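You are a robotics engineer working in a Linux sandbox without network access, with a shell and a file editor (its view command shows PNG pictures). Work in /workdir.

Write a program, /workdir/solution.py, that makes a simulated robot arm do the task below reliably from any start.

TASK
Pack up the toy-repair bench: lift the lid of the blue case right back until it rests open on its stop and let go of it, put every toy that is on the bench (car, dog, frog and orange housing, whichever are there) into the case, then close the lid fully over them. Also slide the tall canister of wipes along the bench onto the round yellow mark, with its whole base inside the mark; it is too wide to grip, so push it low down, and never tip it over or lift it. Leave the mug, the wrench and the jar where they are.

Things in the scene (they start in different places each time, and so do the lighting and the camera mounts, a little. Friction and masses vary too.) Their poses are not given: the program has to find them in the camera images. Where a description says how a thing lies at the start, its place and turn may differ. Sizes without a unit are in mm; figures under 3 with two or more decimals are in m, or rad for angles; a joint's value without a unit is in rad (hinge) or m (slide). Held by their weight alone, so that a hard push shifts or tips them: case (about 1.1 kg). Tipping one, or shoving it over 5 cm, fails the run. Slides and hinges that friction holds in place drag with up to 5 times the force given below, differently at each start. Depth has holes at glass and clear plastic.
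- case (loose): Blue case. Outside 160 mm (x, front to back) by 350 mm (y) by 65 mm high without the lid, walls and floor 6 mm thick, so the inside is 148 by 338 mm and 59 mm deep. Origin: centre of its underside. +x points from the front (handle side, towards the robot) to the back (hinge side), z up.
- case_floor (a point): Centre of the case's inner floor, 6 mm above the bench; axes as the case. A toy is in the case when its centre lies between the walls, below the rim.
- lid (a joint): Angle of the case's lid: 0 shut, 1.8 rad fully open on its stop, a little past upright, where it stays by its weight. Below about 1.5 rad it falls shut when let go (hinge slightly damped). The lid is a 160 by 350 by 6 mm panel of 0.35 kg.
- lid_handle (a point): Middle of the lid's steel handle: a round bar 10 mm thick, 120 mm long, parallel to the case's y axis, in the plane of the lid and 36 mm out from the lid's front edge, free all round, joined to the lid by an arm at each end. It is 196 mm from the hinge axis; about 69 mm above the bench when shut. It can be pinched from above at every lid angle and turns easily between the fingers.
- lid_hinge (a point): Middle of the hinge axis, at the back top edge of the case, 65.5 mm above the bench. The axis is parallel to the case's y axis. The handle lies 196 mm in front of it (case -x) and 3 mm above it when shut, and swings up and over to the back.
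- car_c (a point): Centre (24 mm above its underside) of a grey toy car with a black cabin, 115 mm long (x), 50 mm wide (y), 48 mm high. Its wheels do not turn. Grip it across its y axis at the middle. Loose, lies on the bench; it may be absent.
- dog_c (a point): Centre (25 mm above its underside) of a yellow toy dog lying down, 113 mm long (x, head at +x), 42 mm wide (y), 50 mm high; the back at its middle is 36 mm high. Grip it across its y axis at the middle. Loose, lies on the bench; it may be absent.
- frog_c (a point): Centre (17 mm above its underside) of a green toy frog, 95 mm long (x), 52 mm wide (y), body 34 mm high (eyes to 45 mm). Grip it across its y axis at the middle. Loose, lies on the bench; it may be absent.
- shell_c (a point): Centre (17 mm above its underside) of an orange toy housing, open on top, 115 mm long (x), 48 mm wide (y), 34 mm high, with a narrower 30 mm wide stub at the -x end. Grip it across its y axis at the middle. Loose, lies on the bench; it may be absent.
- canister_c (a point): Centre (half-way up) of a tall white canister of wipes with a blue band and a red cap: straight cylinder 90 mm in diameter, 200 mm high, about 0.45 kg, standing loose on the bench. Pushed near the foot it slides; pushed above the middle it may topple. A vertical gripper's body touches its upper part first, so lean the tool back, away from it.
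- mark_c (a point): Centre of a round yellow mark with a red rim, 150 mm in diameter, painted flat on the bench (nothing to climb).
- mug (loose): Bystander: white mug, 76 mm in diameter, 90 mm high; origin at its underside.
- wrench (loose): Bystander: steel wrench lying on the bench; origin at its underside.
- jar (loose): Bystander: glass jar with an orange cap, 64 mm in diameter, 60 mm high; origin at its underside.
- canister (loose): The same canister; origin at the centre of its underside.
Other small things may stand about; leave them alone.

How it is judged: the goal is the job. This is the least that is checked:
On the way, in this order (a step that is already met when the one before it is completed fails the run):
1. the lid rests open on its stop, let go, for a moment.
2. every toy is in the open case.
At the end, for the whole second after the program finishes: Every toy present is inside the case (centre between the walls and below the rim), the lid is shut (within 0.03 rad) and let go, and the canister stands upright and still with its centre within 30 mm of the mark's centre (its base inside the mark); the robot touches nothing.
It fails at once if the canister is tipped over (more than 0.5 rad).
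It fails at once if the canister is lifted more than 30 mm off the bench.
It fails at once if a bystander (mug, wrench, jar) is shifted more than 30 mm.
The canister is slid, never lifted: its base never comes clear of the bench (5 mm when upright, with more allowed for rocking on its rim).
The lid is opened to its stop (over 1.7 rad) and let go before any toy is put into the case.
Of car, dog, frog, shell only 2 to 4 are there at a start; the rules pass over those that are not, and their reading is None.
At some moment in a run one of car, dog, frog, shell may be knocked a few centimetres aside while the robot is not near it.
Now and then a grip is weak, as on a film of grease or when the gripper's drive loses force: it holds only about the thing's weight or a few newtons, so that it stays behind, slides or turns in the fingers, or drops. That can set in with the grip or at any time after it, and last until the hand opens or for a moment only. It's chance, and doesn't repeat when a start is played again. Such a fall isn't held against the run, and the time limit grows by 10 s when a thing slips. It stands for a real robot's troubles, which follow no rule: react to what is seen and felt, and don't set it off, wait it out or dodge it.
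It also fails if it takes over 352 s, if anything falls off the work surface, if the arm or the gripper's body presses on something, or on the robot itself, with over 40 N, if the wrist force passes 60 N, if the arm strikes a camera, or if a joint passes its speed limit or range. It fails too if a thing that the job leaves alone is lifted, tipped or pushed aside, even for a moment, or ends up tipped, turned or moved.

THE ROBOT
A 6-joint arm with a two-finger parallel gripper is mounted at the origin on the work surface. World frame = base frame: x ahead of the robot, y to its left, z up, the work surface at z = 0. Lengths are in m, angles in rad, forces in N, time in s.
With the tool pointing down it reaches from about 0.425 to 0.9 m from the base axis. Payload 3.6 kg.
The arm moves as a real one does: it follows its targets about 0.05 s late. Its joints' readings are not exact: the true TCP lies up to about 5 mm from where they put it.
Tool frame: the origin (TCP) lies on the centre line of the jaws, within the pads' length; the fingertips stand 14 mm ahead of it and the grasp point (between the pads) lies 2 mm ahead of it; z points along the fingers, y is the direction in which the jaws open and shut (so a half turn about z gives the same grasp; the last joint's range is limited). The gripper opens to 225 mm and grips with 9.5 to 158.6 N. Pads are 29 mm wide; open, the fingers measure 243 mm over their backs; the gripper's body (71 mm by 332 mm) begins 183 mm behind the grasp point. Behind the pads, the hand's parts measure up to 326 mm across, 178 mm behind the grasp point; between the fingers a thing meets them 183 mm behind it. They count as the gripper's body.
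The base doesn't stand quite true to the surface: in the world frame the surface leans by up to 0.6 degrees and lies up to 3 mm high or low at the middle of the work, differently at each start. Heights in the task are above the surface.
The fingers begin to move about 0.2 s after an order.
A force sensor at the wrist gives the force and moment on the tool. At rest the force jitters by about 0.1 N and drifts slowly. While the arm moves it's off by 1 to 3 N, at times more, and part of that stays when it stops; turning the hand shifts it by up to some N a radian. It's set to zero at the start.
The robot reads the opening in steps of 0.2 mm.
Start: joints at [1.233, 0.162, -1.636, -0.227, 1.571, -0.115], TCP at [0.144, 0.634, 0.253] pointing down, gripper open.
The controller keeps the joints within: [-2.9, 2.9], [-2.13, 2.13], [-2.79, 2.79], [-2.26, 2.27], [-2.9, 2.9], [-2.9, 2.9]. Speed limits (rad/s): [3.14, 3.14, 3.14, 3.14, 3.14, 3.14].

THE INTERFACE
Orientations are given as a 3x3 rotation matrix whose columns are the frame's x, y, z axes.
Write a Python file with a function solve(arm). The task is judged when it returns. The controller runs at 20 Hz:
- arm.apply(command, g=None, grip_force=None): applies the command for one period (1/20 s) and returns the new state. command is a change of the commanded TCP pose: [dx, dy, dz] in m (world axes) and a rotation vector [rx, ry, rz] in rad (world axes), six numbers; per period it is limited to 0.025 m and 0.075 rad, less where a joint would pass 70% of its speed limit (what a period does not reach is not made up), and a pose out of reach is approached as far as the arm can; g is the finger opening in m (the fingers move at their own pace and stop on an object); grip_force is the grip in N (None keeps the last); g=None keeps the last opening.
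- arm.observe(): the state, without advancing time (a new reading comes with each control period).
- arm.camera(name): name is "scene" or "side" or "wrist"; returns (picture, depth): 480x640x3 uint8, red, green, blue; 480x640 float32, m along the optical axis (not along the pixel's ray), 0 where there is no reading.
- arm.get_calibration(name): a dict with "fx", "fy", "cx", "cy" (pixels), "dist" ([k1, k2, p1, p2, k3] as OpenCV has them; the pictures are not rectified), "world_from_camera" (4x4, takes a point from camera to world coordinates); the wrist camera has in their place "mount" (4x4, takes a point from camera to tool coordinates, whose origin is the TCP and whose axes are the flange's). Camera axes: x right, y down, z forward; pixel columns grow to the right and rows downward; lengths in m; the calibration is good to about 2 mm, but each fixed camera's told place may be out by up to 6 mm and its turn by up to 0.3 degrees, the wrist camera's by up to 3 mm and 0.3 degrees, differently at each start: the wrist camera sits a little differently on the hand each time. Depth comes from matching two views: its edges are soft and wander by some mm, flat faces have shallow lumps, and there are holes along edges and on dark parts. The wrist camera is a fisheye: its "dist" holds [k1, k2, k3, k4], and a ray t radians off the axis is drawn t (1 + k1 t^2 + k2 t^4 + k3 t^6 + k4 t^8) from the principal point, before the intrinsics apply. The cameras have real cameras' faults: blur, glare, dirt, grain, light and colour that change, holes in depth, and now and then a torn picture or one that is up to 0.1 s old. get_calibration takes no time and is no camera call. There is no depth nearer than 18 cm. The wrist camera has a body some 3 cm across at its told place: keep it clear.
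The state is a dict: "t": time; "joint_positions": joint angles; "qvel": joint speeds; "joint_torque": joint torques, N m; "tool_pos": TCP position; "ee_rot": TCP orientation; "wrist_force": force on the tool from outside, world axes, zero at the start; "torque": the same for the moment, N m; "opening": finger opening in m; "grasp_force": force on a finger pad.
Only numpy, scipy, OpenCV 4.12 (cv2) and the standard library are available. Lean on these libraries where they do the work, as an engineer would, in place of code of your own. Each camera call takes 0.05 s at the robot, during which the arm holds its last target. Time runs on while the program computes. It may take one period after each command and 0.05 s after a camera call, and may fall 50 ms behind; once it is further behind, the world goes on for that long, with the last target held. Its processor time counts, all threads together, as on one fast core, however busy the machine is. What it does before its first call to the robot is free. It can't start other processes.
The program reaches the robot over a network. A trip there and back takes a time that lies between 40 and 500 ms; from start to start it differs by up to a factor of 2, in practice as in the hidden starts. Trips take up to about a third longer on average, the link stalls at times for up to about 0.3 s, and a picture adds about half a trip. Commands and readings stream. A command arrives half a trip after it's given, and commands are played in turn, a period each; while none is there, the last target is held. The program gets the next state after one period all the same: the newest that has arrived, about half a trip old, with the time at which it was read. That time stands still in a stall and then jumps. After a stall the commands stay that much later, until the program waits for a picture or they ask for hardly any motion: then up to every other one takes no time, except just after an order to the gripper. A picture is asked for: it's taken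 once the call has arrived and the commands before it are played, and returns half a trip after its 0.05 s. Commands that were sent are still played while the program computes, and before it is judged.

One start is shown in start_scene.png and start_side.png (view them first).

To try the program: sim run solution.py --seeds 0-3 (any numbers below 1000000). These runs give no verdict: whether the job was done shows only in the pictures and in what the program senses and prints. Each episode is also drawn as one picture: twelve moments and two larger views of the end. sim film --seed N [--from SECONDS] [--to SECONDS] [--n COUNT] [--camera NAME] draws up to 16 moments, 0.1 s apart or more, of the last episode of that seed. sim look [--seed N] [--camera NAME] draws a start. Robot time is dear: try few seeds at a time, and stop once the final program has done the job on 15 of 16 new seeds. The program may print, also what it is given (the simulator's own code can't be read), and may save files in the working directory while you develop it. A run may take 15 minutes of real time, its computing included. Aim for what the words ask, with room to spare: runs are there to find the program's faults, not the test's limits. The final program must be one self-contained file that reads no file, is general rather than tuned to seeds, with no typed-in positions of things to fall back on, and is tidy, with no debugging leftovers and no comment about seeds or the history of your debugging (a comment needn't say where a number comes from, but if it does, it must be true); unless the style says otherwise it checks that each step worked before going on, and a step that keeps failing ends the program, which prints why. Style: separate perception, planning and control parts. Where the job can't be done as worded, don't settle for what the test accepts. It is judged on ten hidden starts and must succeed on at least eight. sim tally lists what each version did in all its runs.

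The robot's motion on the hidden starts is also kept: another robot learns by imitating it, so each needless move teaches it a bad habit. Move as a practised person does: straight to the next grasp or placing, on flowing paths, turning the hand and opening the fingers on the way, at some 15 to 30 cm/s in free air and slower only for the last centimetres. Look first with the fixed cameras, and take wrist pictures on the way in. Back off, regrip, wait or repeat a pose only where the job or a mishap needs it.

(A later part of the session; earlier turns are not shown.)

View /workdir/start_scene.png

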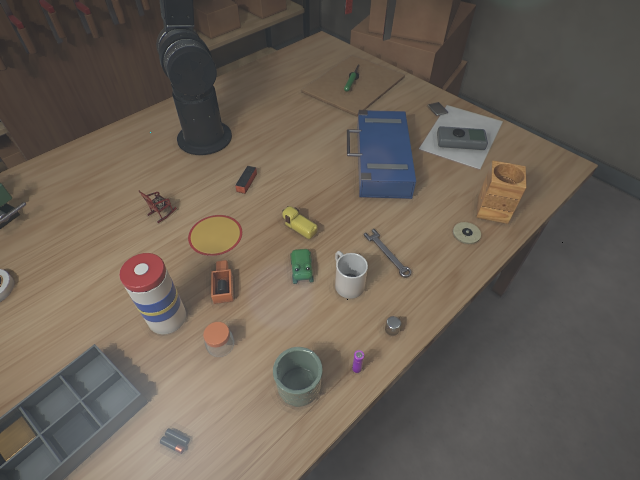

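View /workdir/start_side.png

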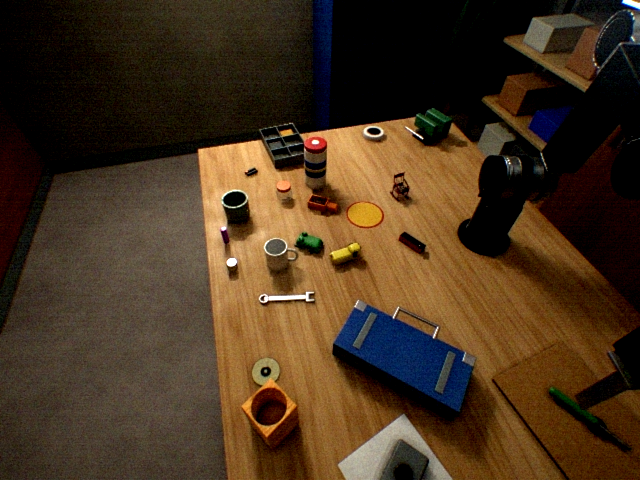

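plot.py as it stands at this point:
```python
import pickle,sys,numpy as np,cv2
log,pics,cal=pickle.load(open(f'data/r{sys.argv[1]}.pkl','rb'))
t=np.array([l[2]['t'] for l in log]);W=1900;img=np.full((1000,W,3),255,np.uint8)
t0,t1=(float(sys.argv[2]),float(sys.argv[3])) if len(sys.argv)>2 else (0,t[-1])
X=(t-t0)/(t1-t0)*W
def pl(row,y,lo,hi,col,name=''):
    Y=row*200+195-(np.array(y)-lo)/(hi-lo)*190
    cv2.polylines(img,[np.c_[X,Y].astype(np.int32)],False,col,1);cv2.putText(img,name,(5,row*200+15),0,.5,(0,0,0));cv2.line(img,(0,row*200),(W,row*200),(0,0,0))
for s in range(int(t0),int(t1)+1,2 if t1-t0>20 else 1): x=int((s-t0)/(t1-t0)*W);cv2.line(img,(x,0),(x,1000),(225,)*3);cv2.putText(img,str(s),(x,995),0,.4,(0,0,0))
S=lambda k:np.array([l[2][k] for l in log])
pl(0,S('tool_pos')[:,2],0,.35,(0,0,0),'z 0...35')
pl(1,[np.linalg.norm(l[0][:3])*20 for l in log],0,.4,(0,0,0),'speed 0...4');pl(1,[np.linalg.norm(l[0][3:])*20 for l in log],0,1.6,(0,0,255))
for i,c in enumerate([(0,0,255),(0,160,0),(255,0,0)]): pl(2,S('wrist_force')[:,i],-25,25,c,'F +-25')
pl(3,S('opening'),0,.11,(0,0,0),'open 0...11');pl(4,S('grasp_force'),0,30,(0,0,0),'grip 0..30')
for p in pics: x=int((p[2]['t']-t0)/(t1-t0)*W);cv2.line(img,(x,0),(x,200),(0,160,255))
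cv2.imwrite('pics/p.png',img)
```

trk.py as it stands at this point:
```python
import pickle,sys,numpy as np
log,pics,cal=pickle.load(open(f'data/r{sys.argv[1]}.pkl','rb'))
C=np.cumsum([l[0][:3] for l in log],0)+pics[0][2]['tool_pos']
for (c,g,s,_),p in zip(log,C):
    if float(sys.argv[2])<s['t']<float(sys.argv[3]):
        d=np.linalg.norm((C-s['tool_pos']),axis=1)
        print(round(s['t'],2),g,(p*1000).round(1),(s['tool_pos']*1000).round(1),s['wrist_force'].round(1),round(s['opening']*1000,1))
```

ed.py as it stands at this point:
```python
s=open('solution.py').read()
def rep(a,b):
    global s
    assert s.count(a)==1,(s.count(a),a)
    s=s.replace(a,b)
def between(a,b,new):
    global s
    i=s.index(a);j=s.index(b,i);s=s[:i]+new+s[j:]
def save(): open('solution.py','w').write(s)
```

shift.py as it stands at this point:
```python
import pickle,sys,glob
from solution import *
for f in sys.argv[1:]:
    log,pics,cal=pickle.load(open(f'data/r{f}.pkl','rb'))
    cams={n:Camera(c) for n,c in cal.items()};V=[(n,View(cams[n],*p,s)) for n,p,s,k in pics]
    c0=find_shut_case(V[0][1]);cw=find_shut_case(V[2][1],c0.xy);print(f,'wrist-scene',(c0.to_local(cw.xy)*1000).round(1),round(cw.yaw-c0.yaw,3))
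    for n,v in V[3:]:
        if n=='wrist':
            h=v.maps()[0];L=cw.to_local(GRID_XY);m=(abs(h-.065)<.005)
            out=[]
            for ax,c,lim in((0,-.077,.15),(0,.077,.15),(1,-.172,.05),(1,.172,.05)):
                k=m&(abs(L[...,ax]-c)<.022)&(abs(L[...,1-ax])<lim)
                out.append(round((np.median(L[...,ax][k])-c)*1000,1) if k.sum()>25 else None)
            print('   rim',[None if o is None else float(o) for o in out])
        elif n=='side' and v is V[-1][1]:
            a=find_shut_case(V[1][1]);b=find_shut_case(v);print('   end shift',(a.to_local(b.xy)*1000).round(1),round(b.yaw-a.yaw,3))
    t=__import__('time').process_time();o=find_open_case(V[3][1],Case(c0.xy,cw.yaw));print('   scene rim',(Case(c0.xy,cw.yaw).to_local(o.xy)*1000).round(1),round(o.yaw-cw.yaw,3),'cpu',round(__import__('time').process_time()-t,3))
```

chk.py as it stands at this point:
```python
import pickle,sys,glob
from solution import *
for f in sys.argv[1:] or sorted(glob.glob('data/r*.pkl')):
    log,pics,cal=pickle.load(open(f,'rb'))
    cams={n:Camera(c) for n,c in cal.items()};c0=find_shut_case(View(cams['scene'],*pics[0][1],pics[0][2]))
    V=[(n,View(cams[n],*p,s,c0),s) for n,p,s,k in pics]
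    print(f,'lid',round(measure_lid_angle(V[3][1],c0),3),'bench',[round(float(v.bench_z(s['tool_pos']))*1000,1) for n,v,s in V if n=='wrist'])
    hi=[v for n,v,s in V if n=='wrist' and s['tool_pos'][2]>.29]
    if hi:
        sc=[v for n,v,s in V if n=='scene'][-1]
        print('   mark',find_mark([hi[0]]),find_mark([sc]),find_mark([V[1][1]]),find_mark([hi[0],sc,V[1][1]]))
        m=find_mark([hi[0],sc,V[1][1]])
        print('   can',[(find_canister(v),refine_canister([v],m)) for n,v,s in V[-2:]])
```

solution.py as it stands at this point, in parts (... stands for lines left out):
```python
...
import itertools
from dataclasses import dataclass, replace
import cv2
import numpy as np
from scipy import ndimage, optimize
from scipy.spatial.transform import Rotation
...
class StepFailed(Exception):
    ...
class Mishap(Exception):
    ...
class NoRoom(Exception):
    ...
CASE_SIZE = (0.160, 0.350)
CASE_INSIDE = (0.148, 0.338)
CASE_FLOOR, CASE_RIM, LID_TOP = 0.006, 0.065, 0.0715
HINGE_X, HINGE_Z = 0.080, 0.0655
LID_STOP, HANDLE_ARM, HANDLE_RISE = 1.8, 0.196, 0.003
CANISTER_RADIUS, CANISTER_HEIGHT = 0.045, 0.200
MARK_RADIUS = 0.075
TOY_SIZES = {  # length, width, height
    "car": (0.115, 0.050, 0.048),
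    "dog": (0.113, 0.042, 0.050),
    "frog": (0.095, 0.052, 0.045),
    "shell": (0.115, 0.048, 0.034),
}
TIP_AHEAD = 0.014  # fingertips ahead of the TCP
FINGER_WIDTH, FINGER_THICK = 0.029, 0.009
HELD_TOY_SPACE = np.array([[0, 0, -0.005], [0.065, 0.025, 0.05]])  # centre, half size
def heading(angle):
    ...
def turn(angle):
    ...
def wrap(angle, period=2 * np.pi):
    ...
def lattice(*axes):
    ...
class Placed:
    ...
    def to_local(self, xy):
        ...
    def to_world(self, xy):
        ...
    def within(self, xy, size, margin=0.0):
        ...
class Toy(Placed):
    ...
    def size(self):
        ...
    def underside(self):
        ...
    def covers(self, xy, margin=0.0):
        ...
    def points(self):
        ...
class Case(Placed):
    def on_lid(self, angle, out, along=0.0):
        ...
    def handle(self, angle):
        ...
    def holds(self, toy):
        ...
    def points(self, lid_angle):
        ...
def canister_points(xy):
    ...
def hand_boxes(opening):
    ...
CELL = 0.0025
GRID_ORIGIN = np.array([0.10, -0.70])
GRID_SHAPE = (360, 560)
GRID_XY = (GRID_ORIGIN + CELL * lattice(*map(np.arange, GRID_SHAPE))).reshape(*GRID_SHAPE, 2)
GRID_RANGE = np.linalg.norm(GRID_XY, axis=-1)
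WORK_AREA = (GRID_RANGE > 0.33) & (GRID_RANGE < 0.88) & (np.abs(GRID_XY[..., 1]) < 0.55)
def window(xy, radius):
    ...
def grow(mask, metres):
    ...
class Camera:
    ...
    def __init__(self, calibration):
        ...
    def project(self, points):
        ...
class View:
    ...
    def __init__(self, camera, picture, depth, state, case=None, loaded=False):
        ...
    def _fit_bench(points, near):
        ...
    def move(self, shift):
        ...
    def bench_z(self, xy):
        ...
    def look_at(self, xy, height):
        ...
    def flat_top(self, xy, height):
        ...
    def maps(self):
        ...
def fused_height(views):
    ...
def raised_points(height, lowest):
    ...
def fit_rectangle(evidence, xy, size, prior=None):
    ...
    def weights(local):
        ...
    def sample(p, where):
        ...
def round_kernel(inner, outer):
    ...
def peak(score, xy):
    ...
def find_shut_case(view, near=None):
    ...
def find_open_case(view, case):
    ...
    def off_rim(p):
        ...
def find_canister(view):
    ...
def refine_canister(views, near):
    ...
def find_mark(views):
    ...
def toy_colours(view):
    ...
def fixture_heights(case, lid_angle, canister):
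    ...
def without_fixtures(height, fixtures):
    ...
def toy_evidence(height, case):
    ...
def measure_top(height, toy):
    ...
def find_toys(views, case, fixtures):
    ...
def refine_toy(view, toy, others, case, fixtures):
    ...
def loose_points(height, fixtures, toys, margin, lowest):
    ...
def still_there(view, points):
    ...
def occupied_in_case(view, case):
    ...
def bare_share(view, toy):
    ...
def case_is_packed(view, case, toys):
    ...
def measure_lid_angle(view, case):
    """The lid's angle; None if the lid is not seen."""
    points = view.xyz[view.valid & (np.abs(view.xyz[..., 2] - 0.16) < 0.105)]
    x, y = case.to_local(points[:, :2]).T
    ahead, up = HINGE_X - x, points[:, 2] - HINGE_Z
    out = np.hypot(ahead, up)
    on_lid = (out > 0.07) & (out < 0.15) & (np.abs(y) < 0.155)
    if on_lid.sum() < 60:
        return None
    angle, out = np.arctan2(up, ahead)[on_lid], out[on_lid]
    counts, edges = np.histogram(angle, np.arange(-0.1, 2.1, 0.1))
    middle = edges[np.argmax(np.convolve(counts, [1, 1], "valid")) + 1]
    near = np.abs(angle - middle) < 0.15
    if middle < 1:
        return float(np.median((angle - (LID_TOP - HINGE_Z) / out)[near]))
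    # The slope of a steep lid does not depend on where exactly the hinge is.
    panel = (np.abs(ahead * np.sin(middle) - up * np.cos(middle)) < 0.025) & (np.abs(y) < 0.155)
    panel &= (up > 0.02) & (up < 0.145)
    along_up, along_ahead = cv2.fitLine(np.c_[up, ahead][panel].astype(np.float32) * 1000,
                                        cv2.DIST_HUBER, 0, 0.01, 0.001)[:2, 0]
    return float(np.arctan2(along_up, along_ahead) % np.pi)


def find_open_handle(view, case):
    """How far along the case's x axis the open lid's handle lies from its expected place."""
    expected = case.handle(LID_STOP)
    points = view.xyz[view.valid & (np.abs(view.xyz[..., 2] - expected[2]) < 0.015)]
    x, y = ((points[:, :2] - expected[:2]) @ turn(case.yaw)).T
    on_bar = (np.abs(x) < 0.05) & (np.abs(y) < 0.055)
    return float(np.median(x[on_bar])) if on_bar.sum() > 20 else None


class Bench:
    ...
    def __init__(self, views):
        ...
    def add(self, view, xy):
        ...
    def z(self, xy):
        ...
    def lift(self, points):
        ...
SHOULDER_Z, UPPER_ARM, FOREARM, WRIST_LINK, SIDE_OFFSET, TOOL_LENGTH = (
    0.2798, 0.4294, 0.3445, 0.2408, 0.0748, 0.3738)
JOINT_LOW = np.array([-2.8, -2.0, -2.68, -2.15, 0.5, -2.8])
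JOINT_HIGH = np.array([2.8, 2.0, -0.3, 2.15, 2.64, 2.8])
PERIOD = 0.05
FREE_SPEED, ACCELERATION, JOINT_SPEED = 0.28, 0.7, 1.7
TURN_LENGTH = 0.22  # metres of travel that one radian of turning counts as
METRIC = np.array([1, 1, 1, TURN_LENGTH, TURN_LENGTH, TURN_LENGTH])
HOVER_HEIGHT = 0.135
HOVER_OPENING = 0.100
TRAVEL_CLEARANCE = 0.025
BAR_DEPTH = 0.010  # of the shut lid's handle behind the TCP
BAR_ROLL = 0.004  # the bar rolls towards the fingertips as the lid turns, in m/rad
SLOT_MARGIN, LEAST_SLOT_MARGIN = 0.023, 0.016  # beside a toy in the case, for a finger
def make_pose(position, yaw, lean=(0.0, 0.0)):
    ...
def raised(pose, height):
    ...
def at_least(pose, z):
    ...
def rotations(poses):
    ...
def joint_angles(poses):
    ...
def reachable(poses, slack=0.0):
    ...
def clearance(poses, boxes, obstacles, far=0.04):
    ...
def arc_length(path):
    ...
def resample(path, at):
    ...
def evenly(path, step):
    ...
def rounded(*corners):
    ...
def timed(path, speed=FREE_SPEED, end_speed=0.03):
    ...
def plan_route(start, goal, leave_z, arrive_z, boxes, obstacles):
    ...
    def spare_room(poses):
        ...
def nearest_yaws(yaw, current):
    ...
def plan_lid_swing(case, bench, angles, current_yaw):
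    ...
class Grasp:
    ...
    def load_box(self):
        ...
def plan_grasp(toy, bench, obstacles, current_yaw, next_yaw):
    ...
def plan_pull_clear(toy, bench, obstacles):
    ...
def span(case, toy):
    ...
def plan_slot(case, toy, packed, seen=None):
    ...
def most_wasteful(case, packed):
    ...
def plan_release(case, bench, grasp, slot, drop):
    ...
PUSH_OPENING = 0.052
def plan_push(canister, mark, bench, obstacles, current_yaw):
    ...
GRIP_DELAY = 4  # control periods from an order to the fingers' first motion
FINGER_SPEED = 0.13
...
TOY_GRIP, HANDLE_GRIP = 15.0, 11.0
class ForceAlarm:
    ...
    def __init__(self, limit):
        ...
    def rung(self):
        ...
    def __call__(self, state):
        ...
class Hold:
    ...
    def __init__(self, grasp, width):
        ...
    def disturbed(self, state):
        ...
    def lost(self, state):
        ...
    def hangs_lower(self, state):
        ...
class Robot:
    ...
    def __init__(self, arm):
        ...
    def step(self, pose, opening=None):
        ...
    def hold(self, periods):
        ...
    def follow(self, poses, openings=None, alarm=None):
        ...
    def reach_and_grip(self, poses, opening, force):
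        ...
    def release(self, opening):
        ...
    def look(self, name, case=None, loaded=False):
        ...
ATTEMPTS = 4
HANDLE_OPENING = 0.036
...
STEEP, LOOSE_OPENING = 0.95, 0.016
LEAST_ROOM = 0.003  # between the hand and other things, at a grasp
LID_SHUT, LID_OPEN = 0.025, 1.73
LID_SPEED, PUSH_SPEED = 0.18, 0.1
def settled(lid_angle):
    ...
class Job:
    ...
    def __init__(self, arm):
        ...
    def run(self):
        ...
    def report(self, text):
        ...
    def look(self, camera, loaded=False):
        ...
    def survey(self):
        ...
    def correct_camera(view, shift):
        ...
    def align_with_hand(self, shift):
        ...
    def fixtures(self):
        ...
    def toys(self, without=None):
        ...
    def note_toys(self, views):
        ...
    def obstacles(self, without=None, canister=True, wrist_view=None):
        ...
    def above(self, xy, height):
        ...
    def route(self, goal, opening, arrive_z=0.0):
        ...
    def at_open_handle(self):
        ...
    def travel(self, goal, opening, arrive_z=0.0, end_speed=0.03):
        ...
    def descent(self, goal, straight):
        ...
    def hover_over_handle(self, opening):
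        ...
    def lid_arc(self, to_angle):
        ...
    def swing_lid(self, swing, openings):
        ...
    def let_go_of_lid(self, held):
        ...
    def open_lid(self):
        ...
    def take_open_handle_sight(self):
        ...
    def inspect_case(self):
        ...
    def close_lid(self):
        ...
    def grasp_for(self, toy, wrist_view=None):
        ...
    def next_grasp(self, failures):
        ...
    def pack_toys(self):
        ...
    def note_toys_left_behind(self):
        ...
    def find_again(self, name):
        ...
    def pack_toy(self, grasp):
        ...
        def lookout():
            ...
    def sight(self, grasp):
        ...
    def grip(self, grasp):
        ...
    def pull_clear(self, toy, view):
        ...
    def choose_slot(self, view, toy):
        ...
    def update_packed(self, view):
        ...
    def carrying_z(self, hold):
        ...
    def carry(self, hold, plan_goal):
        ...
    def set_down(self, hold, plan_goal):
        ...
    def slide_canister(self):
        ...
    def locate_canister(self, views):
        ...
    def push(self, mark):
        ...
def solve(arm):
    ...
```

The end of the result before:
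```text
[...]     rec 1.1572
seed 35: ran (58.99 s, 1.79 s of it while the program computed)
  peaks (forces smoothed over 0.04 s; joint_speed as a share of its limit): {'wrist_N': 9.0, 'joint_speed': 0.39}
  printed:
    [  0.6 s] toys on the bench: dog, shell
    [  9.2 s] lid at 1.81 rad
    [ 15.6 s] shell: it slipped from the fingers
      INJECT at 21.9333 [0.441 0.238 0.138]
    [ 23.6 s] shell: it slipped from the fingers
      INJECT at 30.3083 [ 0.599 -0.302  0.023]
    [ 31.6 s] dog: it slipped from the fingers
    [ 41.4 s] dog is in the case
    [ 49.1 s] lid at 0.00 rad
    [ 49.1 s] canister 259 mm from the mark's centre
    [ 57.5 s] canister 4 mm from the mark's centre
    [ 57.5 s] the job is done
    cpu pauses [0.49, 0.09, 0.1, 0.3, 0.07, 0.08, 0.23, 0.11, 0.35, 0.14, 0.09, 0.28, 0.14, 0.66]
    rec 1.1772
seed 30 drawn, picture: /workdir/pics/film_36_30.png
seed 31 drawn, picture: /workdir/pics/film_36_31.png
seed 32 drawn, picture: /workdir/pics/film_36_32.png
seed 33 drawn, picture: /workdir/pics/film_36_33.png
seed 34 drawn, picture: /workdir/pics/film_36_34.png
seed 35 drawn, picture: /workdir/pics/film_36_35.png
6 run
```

```bash
cd /workdir; python3 plot.py 1.1829; sim film --seed 32 --from 5 --to 13 --n 12;python3 trk.py 1.1829 5.3 9.4 | awk 'NR%3==0'
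```

View /workdir/pics/film_36_30.png

View /workdir/pics/film_36_35.png

View /workdir/pics/film_36_32.png

```text
picture: /workdir/pics/part_3_32.png
5.46 None [437.4 236.1  82.1] [436.3 235.1  61.1] [ 5.8  2.1 -1.3] 8.8
5.58 None [440.6 239.8 108.3] [432.4 234.   66.1] [ 0.7 -0.1 -5.5] 8.8
5.74 None [446.1 246.  133.7] [434.4 236.4  90.5] [-1.5 -2.8 -1.6] 9.0
5.88 None [453.7 254.7 157.7] [439.1 241.3 115.1] [-0.8 -2.1 -1.2] 9.0
6.06 None [463.3 265.7 180.1] [447.3 250.4 143.7] [-1.3 -0.8 -1.1] 11.2
6.21 0.016 [474.7 278.8 200.3] [456.6 260.6 167.1] [-3.2 -5.8 -0.1] 24.5
6.34 None [487.8 293.8 218.1] [467.1 271.9 189.1] [-1.2 -2.8  0.5] 11.0
6.5 None [502.3 310.4 233.1] [480.2 286.9 209.5] [-2.  -2.1  0.9] 9.6
6.65 None [518.  328.4 245. ] [494.4 303.  225.9] [-2.8 -2.1  3.3] 15.3
6.72 None [534.7 347.4 253.7] [501.2 310.6 232.3] [-2.9 -1.5  3.7] 16.0
6.95 None [551.9 367.2 258.8] [522.4 334.4 247.6] [0.7 0.3 3.3] 16.0
7.08 None [569.4 387.2 260.4] [525.6 338.3 249.2] [-4.6 -4.9  1.2] 16.0
7.23 None [582.7 402.4 259.2] [544.  358.8 256.8] [ 0.2 -1.3  2.2] 16.0
7.4 None [590.  410.8 257.6] [563.5 381.1 259.9] [-0.6 -1.5  2.5] 16.0
7.54 None [593.5 414.7 256.6] [578.  397.7 259.1] [1.  0.4 0.6] 16.0
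7.71 0.036 [594.1 415.4 256.4] [588.  409.1 257.6] [ 1.  -0.   0.3] 16.0
7.86 0.036 [594.1 415.4 256.4] [592.8 414.3 256.9] [0.7 0.7 0.2] 16.0
8.31 None [594.1 415.4 259.9] [594.2 415.7 257. ] [ 0.2 -0.2  0.4] 34.4
8.57 None [594.1 415.4 278. ] [594.2 415.7 257.1] [ 0.3 -0.1 -0.6] 35.9
8.72 None [594.1 415.4 298.6] [593.9 415.5 261.4] [-0.   0.3 -1.7] 35.9
8.87 None [594.1 415.4 310. ] [594.  415.6 278.2] [ 0.7 -0.7  0.1] 35.9
9.02 None [594.1 415.4 315.5] [594.6 415.9 296.9] [0.8 0.3 1.1] 35.9
```

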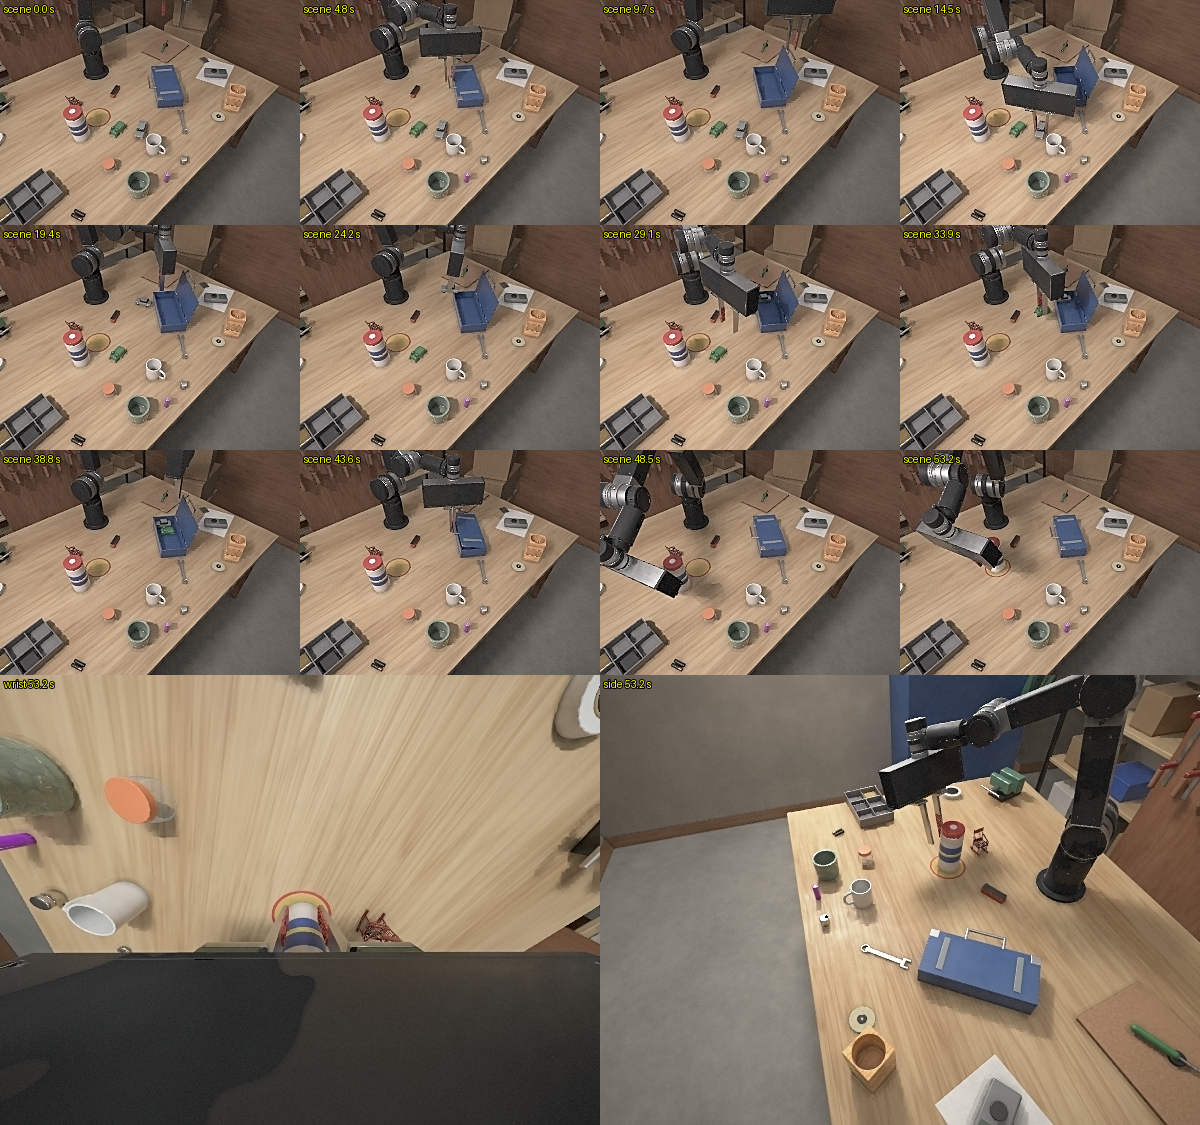

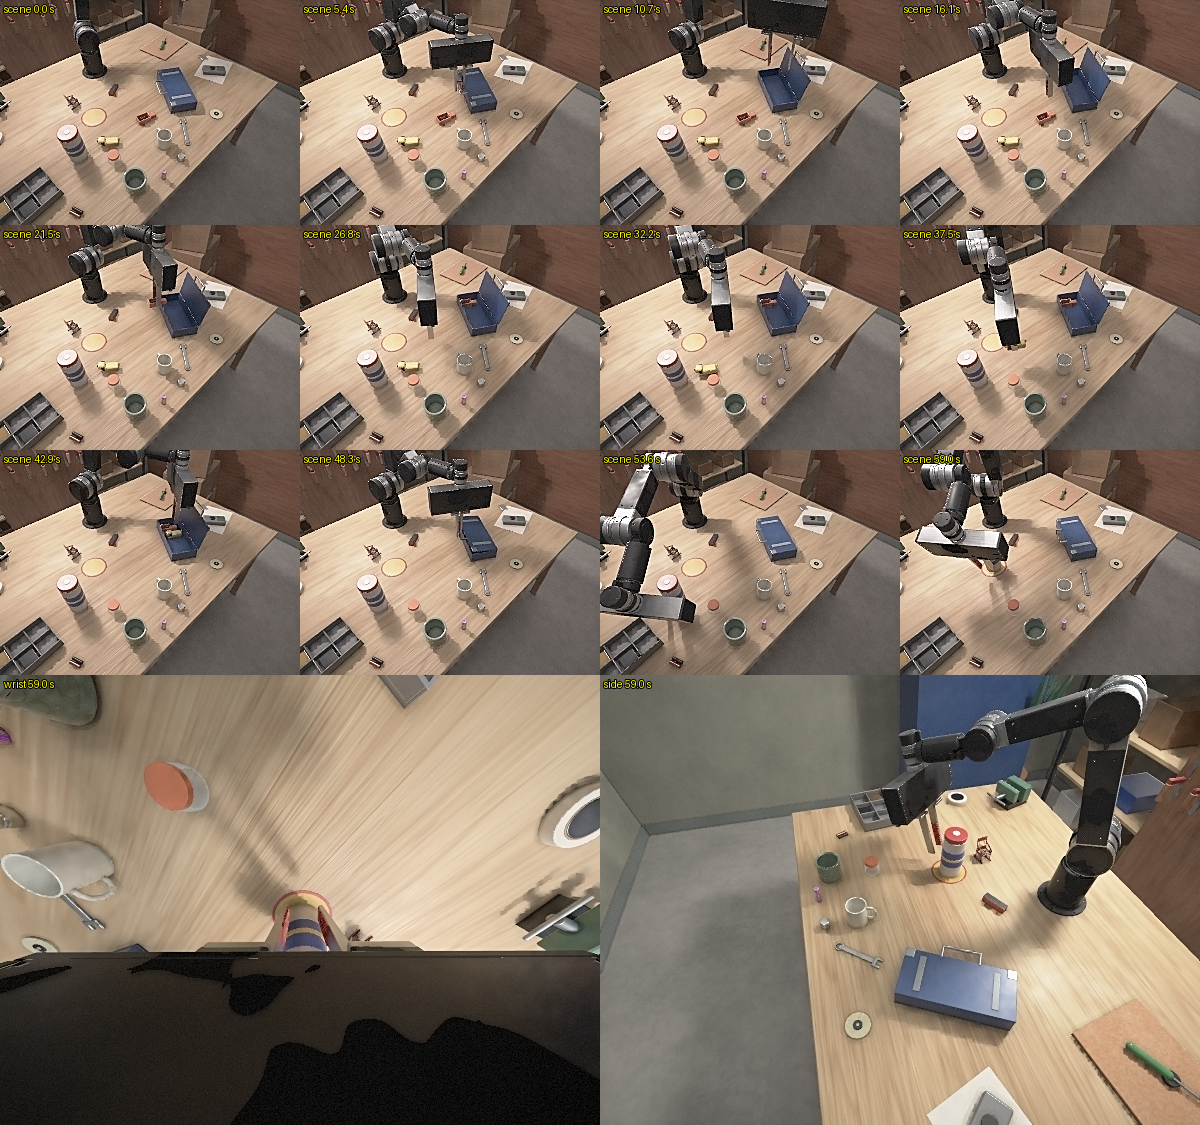

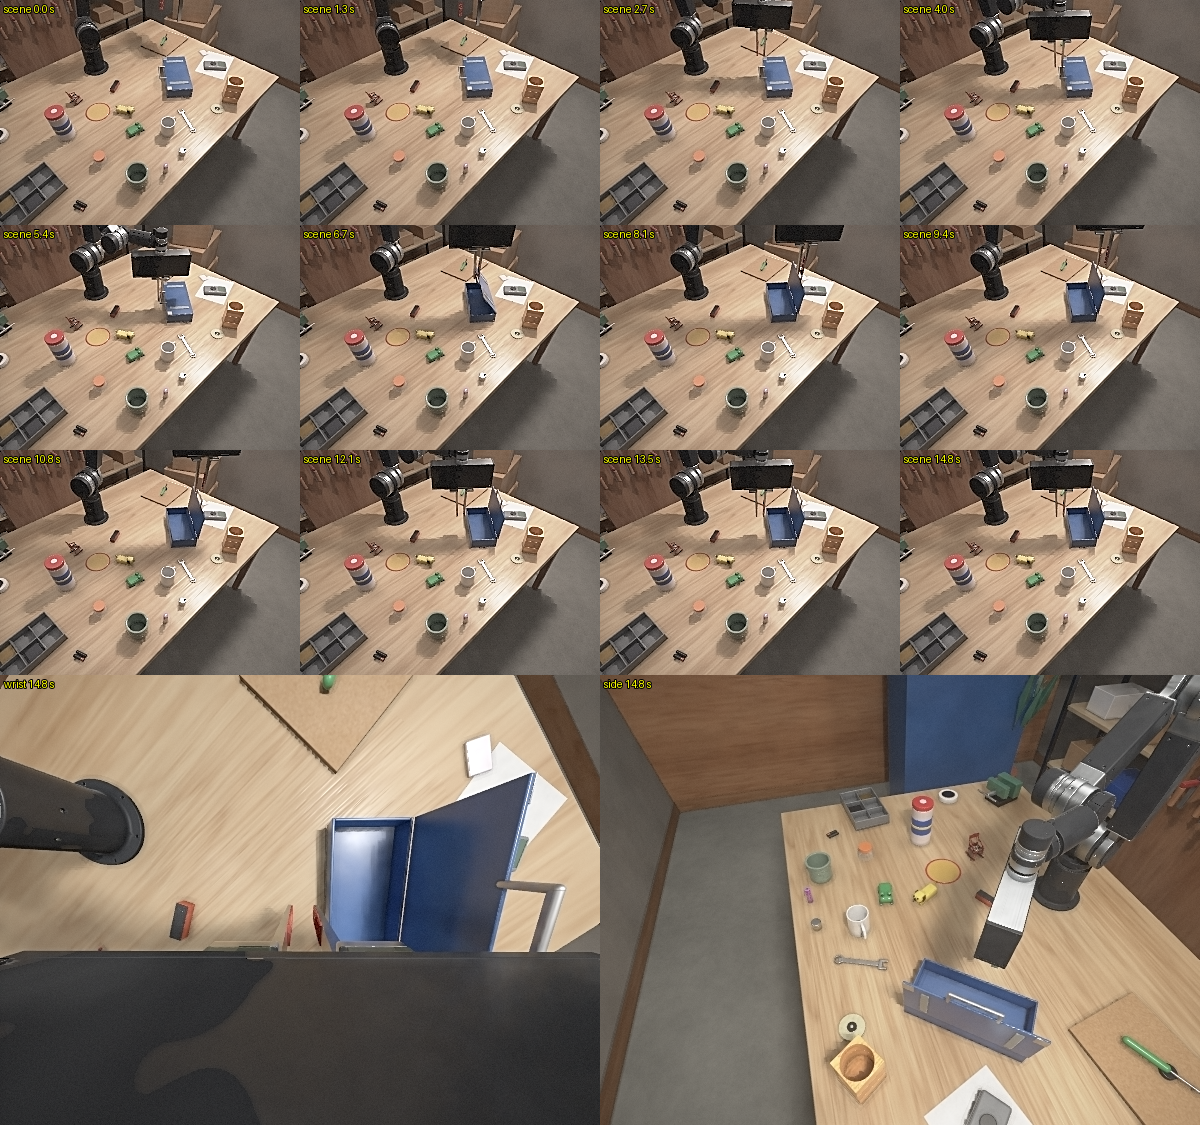

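```bash
cd /workdir; cat > edit7.py <<'E'
from ed import *
between('    if middle < 1:\n','def find_open_handle','''    face = LID_TOP - HINGE_Z if middle < 1 else 0.0  # its top when low, its underside when steep
    return float(np.median((angle - face / out)[near]))


''')
save()
E
python3 edit7.py; cat > chk2.py <<'E'
import pickle,sys,glob
from solution import *
for f in sorted(glob.glob('data/r*.pkl')):
    log,pics,cal=pickle.load(open(f,'rb'))
    cams={n:Camera(c) for n,c in cal.items()};c0=find_shut_case(View(cams['scene'],*pics[0][1],pics[0][2]))
    o=[round(measure_lid_angle(View(cams['scene'],*pics[3][1],pics[3][2],c0),c0),2)]
    for n,p,s,k in pics:
        if n=='wrist' and .035<s['opening']<.06 and s['grasp_force']>5:
            v=View(cams[n],*p,s,c0,True);c=find_open_case(v,c0);o.append((round(measure_lid_angle(v,c),2),(c0.to_local(c.xy)*1000).round().tolist(),round(float(c.yaw-c0.yaw),2)))
    F=np.array([np.linalg.norm(l[2]['wrist_force']) for l in log]);k=F.argmax()
    print(f[6:12],o,'| peak',F[k].round(),log[k][2]['t'],log[k][2]['opening'].__round__(3),log[k][2]['tool_pos'][2].round(3))
E
python3 chk2.py; python3 plot.py 1.1572 30 60; sim film --seed 34 --from 33.5 --to 40 --n 16
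```

View /workdir/pics/p.png

```text
1.1509 [1.86, (1.78, [17.0, 0.0], 0.02)] | peak 15.0 47.325 0.052 0.27
1.1556 [1.86, (1.78, [18.0, 0.0], 0.0), (1.78, [17.0, -1.0], 0.0)] | peak 26.0 36.5167 0.01 0.067
1.1572 [1.82, (1.79, [6.0, 4.0], -0.01), (1.79, [6.0, 2.0], -0.01), (1.79, [6.0, 1.0], -0.01), (1.78, [6.0, 0.0], -0.01)] | peak 12.0 27.5167 0.048 0.136
1.1616 [1.78, (1.79, [0.0, 2.0], 0.02), (1.8, [-1.0, 2.0], 0.02)] | peak 13.0 34.275 0.059 0.096
1.1650 [1.88] | peak 32.0 35.6667 0.05 0.049
1.1667 [1.77, (1.77, [7.0, 10.0], 0.02), (1.77, [5.0, 9.0], 0.01)] | peak 24.0 37.25 0.01 0.065
1.1678 [1.91] | peak 31.0 32.2083 0.05 0.054
1.1705 [1.77, (1.79, [-7.0, -1.0], 0.01), (1.79, [-6.0, -3.0], 0.01), (1.79, [-6.0, -4.0], 0.02), (1.79, [-6.0, -5.0], 0.01)] | peak 15.0 55.0583 0.052 0.21
1.1713 [1.94] | peak 33.0 24.4417 0.05 0.053
1.1728 [1.77, (1.79, [0.0, 13.0], 0.03), (1.79, [0.0, 12.0], 0.03), (1.79, [-0.0, 11.0], 0.03), (1.79, [-1.0, 10.0], 0.03)] | peak 13.0 59.7 0.052 0.231
1.1745 [1.89] | peak 25.0 8.2333 0.01 0.256
1.1761 [1.87] | peak 22.0 49.875 0.01 0.253
1.1772 [1.88, (1.79, [12.0, 22.0], 0.03)] | peak 12.0 10.4167 0.1 0.297
1.1816 [1.81, (1.79, [5.0, 9.0], -0.0), (1.79, [6.0, 9.0], 0.0)] | peak 23.0 44.3667 0.01 0.076
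1.1829 [1.91] | peak 13.0 5.0417 0.011 0.061
picture: /workdir/pics/part_4_34.png
```

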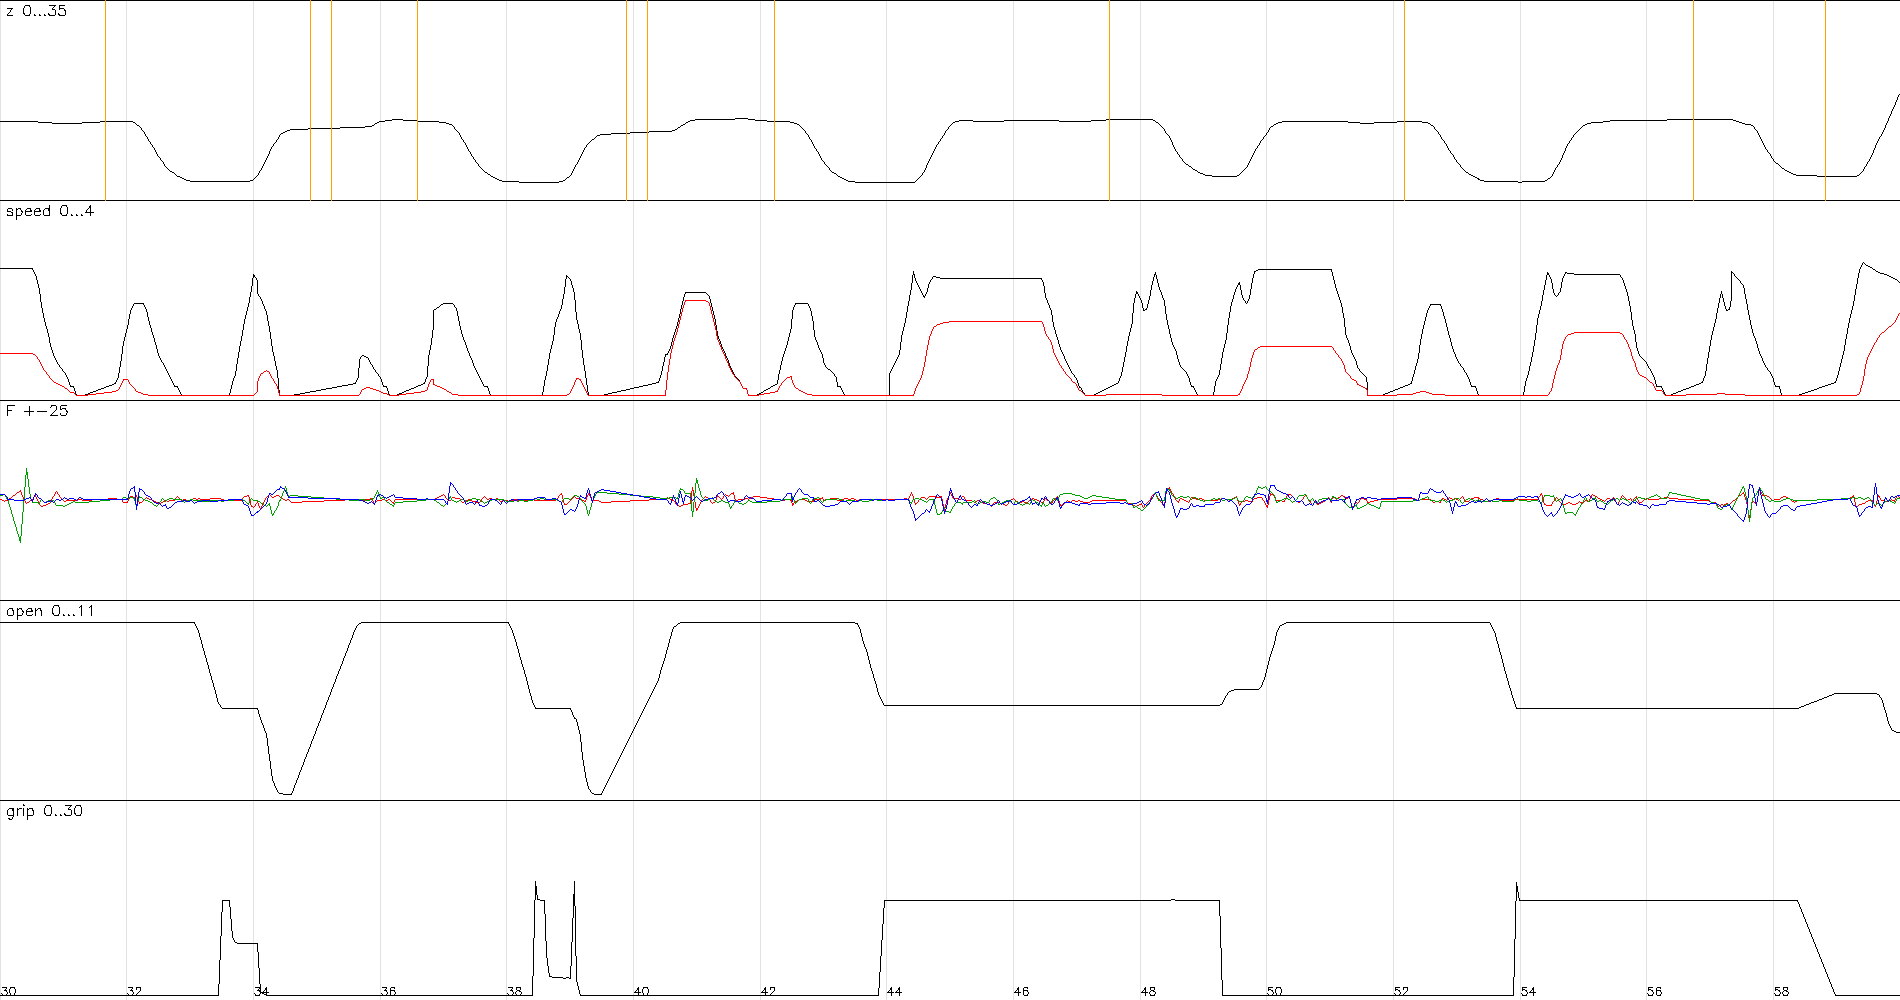

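```bash
cd /workdir; python3 shift.py 1.1556 1.1772 1.1816 1.1572 2>&1 | cut -c1-80; python3 - <<'E'
import pickle,numpy as np
for f in('1.1556',):
    log,pics,cal=pickle.load(open(f'/workdir/data/r{f}.pkl','rb'))
    S=[l[2] for l in log if 5<l[2]['t']<9.3];i=next(k for k,s in enumerate(S) if s['opening']<.011);s0=S[i-4]
    u=S[-1]['tool_pos'][:2]-s0['tool_pos'][:2]; u=s0['ee_rot'][:2,1]*np.sign(u@s0['ee_rot'][:2,1])
    for s in S[i-4:i+60:2]:
        d=s['tool_pos']-s0['tool_pos'];F=s['wrist_force']-s0['wrist_force'];x=.196-d[:2]@u;z=d[2]+.003
        print('%.2f th %.2f r %.1f Fx %.1f Fz %.1f open %.1f g %.1f'%(s['t'],np.arctan2(z,x),1000*np.hypot(x,z),F[:2]@u,F[2],s['opening']*1000,s['grasp_force']))
E
```

```text
1.1556 wrist-scene [13.6  4.5] -0.001
   rim [6.8, 5.9, -2.1, None]
   rim [3.3, 5.9, None, -5.1]
   rim [6.4, None, -6.6, None]
   rim [3.2, 2.1, -5.2, -5.7]
   rim [-3.2, -2.3, 0.5, None]
   end shift [2.4 1.9] 0.008
   scene rim [9.8 3.8] -0.003 cpu 0.014
1.1772 wrist-scene [11.3  5.3] 0.013
   rim [0.9, 1.0, 2.0, 0.5]
   rim [0.9, 1.1, 1.4, 0.3]
   rim [0.4, 2.0, None, 3.0]
   rim [-3.6, None, None, None]
   rim [-8.5, None, None, None]
   rim [0.6, -0.5, 17.1, 16.2]
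   rim [2.0, 2.4, 20.6, None]
   end shift [ 2.2 16.6] 0.022
   scene rim [8.6 3.9] -0.007 cpu 0.011
1.1816 wrist-scene [ 5.1 11.5] 0.003
   rim [0.2, None, -5.2, None]
   rim [0.2, None, -5.9, -7.8]
   rim [-1.3, 2.0, None, -2.7]
   rim [None, None, -4.3, None]
   rim [-0.6, 2.4, -3.5, -3.7]
   rim [-4.5, -3.4, -3.1, None]
   end shift [-0.3 -0. ] -0.0
   scene rim [1.6 2.3] -0.016 cpu 0.009
1.1572 wrist-scene [ 8.  -0.3] -0.012
   rim [-0.1, -2.0, 0.2, None]
   rim [-3.0, 0.4, None, 3.4]
   rim [-5.3, -6.7, 1.5, 0.1]
   rim [-3.0, 0.3, 1.7, 2.1]
   rim [-3.5, None, -1.0, None]
   rim [-3.5, None, -0.2, None]
   rim [None, None, -1.9, None]
   rim [-2.6, -4.1, 2.3, 0.3]
   rim [-3.4, None, -0.8, None]
   rim [-2.9, -4.2, 1.9, 0.3]
   rim [-2.4, -1.7, 6.4, None]
   end shift [0.3 0.3] 0.019
   scene rim [1.7 3.8] 0.018 cpu 0.008
5.60 th 0.02 r 196.0 Fx 0.0 Fz 0.0 open 31.5 g 0.0
5.71 th 0.01 r 196.0 Fx -2.7 Fz 2.4 open 18.2 g 1.7
5.78 th 0.02 r 195.8 Fx 7.0 Fz 0.6 open 8.8 g 14.5
5.89 th 0.02 r 195.8 Fx 0.1 Fz -0.2 open 8.8 g 11.0
5.99 th 0.02 r 195.8 Fx -0.5 Fz -0.0 open 8.8 g 11.0
6.08 th 0.02 r 195.8 Fx -0.6 Fz -0.2 open 8.8 g 11.0
6.18 th 0.02 r 195.8 Fx -1.0 Fz -0.1 open 8.8 g 11.0
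6.28 th 0.02 r 197.8 Fx 0.9 Fz -5.8 open 8.8 g 11.0
6.37 th 0.05 r 199.1 Fx -0.4 Fz -4.8 open 8.8 g 11.0
6.51 th 0.16 r 198.6 Fx -2.8 Fz -2.5 open 8.8 g 11.0
6.60 th 0.25 r 197.8 Fx -3.6 Fz -1.2 open 8.8 g 11.0
6.70 th 0.34 r 197.2 Fx -2.9 Fz -1.6 open 8.8 g 11.3
6.78 th 0.41 r 196.8 Fx -2.5 Fz -2.0 open 9.0 g 11.3
6.84 th 0.47 r 196.5 Fx -3.1 Fz -1.4 open 9.0 g 11.3
7.02 th 0.63 r 196.5 Fx 1.0 Fz -5.3 open 8.8 g 11.2
7.12 th 0.73 r 197.3 Fx 4.5 Fz -0.9 open 8.8 g 11.3
7.21 th 0.80 r 197.6 Fx 0.9 Fz -4.1 open 8.8 g 11.3
7.30 th 0.88 r 197.9 Fx -3.4 Fz 0.3 open 8.8 g 11.2
7.39 th 0.97 r 198.3 Fx -0.7 Fz 0.0 open 14.2 g 0.5
7.50 th 1.07 r 198.8 Fx -2.7 Fz 2.7 open 15.8 g 1.6
7.54 th 1.10 r 199.1 Fx -2.1 Fz 1.7 open 16.0 g 1.0
7.69 th 1.23 r 199.8 Fx -2.3 Fz 2.1 open 16.0 g 0.8
7.79 th 1.32 r 200.3 Fx -1.3 Fz 0.7 open 16.0 g 0.6
7.89 th 1.41 r 200.8 Fx -0.3 Fz 1.4 open 16.0 g 0.5
8.00 th 1.51 r 201.3 Fx -0.0 Fz 2.3 open 16.0 g 0.3
8.07 th 1.57 r 201.6 Fx -0.1 Fz 1.7 open 16.0 g 0.2
8.21 th 1.67 r 201.9 Fx -0.1 Fz 0.2 open 16.0 g 0.1
8.31 th 1.72 r 202.4 Fx -0.4 Fz -0.5 open 16.0 g 0.0
8.38 th 1.74 r 203.3 Fx 0.0 Fz 0.0 open 16.0 g 0.0
8.47 th 1.77 r 204.0 Fx 0.3 Fz -0.2 open 16.0 g 0.0
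8.62 th 1.79 r 204.4 Fx 1.0 Fz -0.6 open 16.0 g 0.1
```

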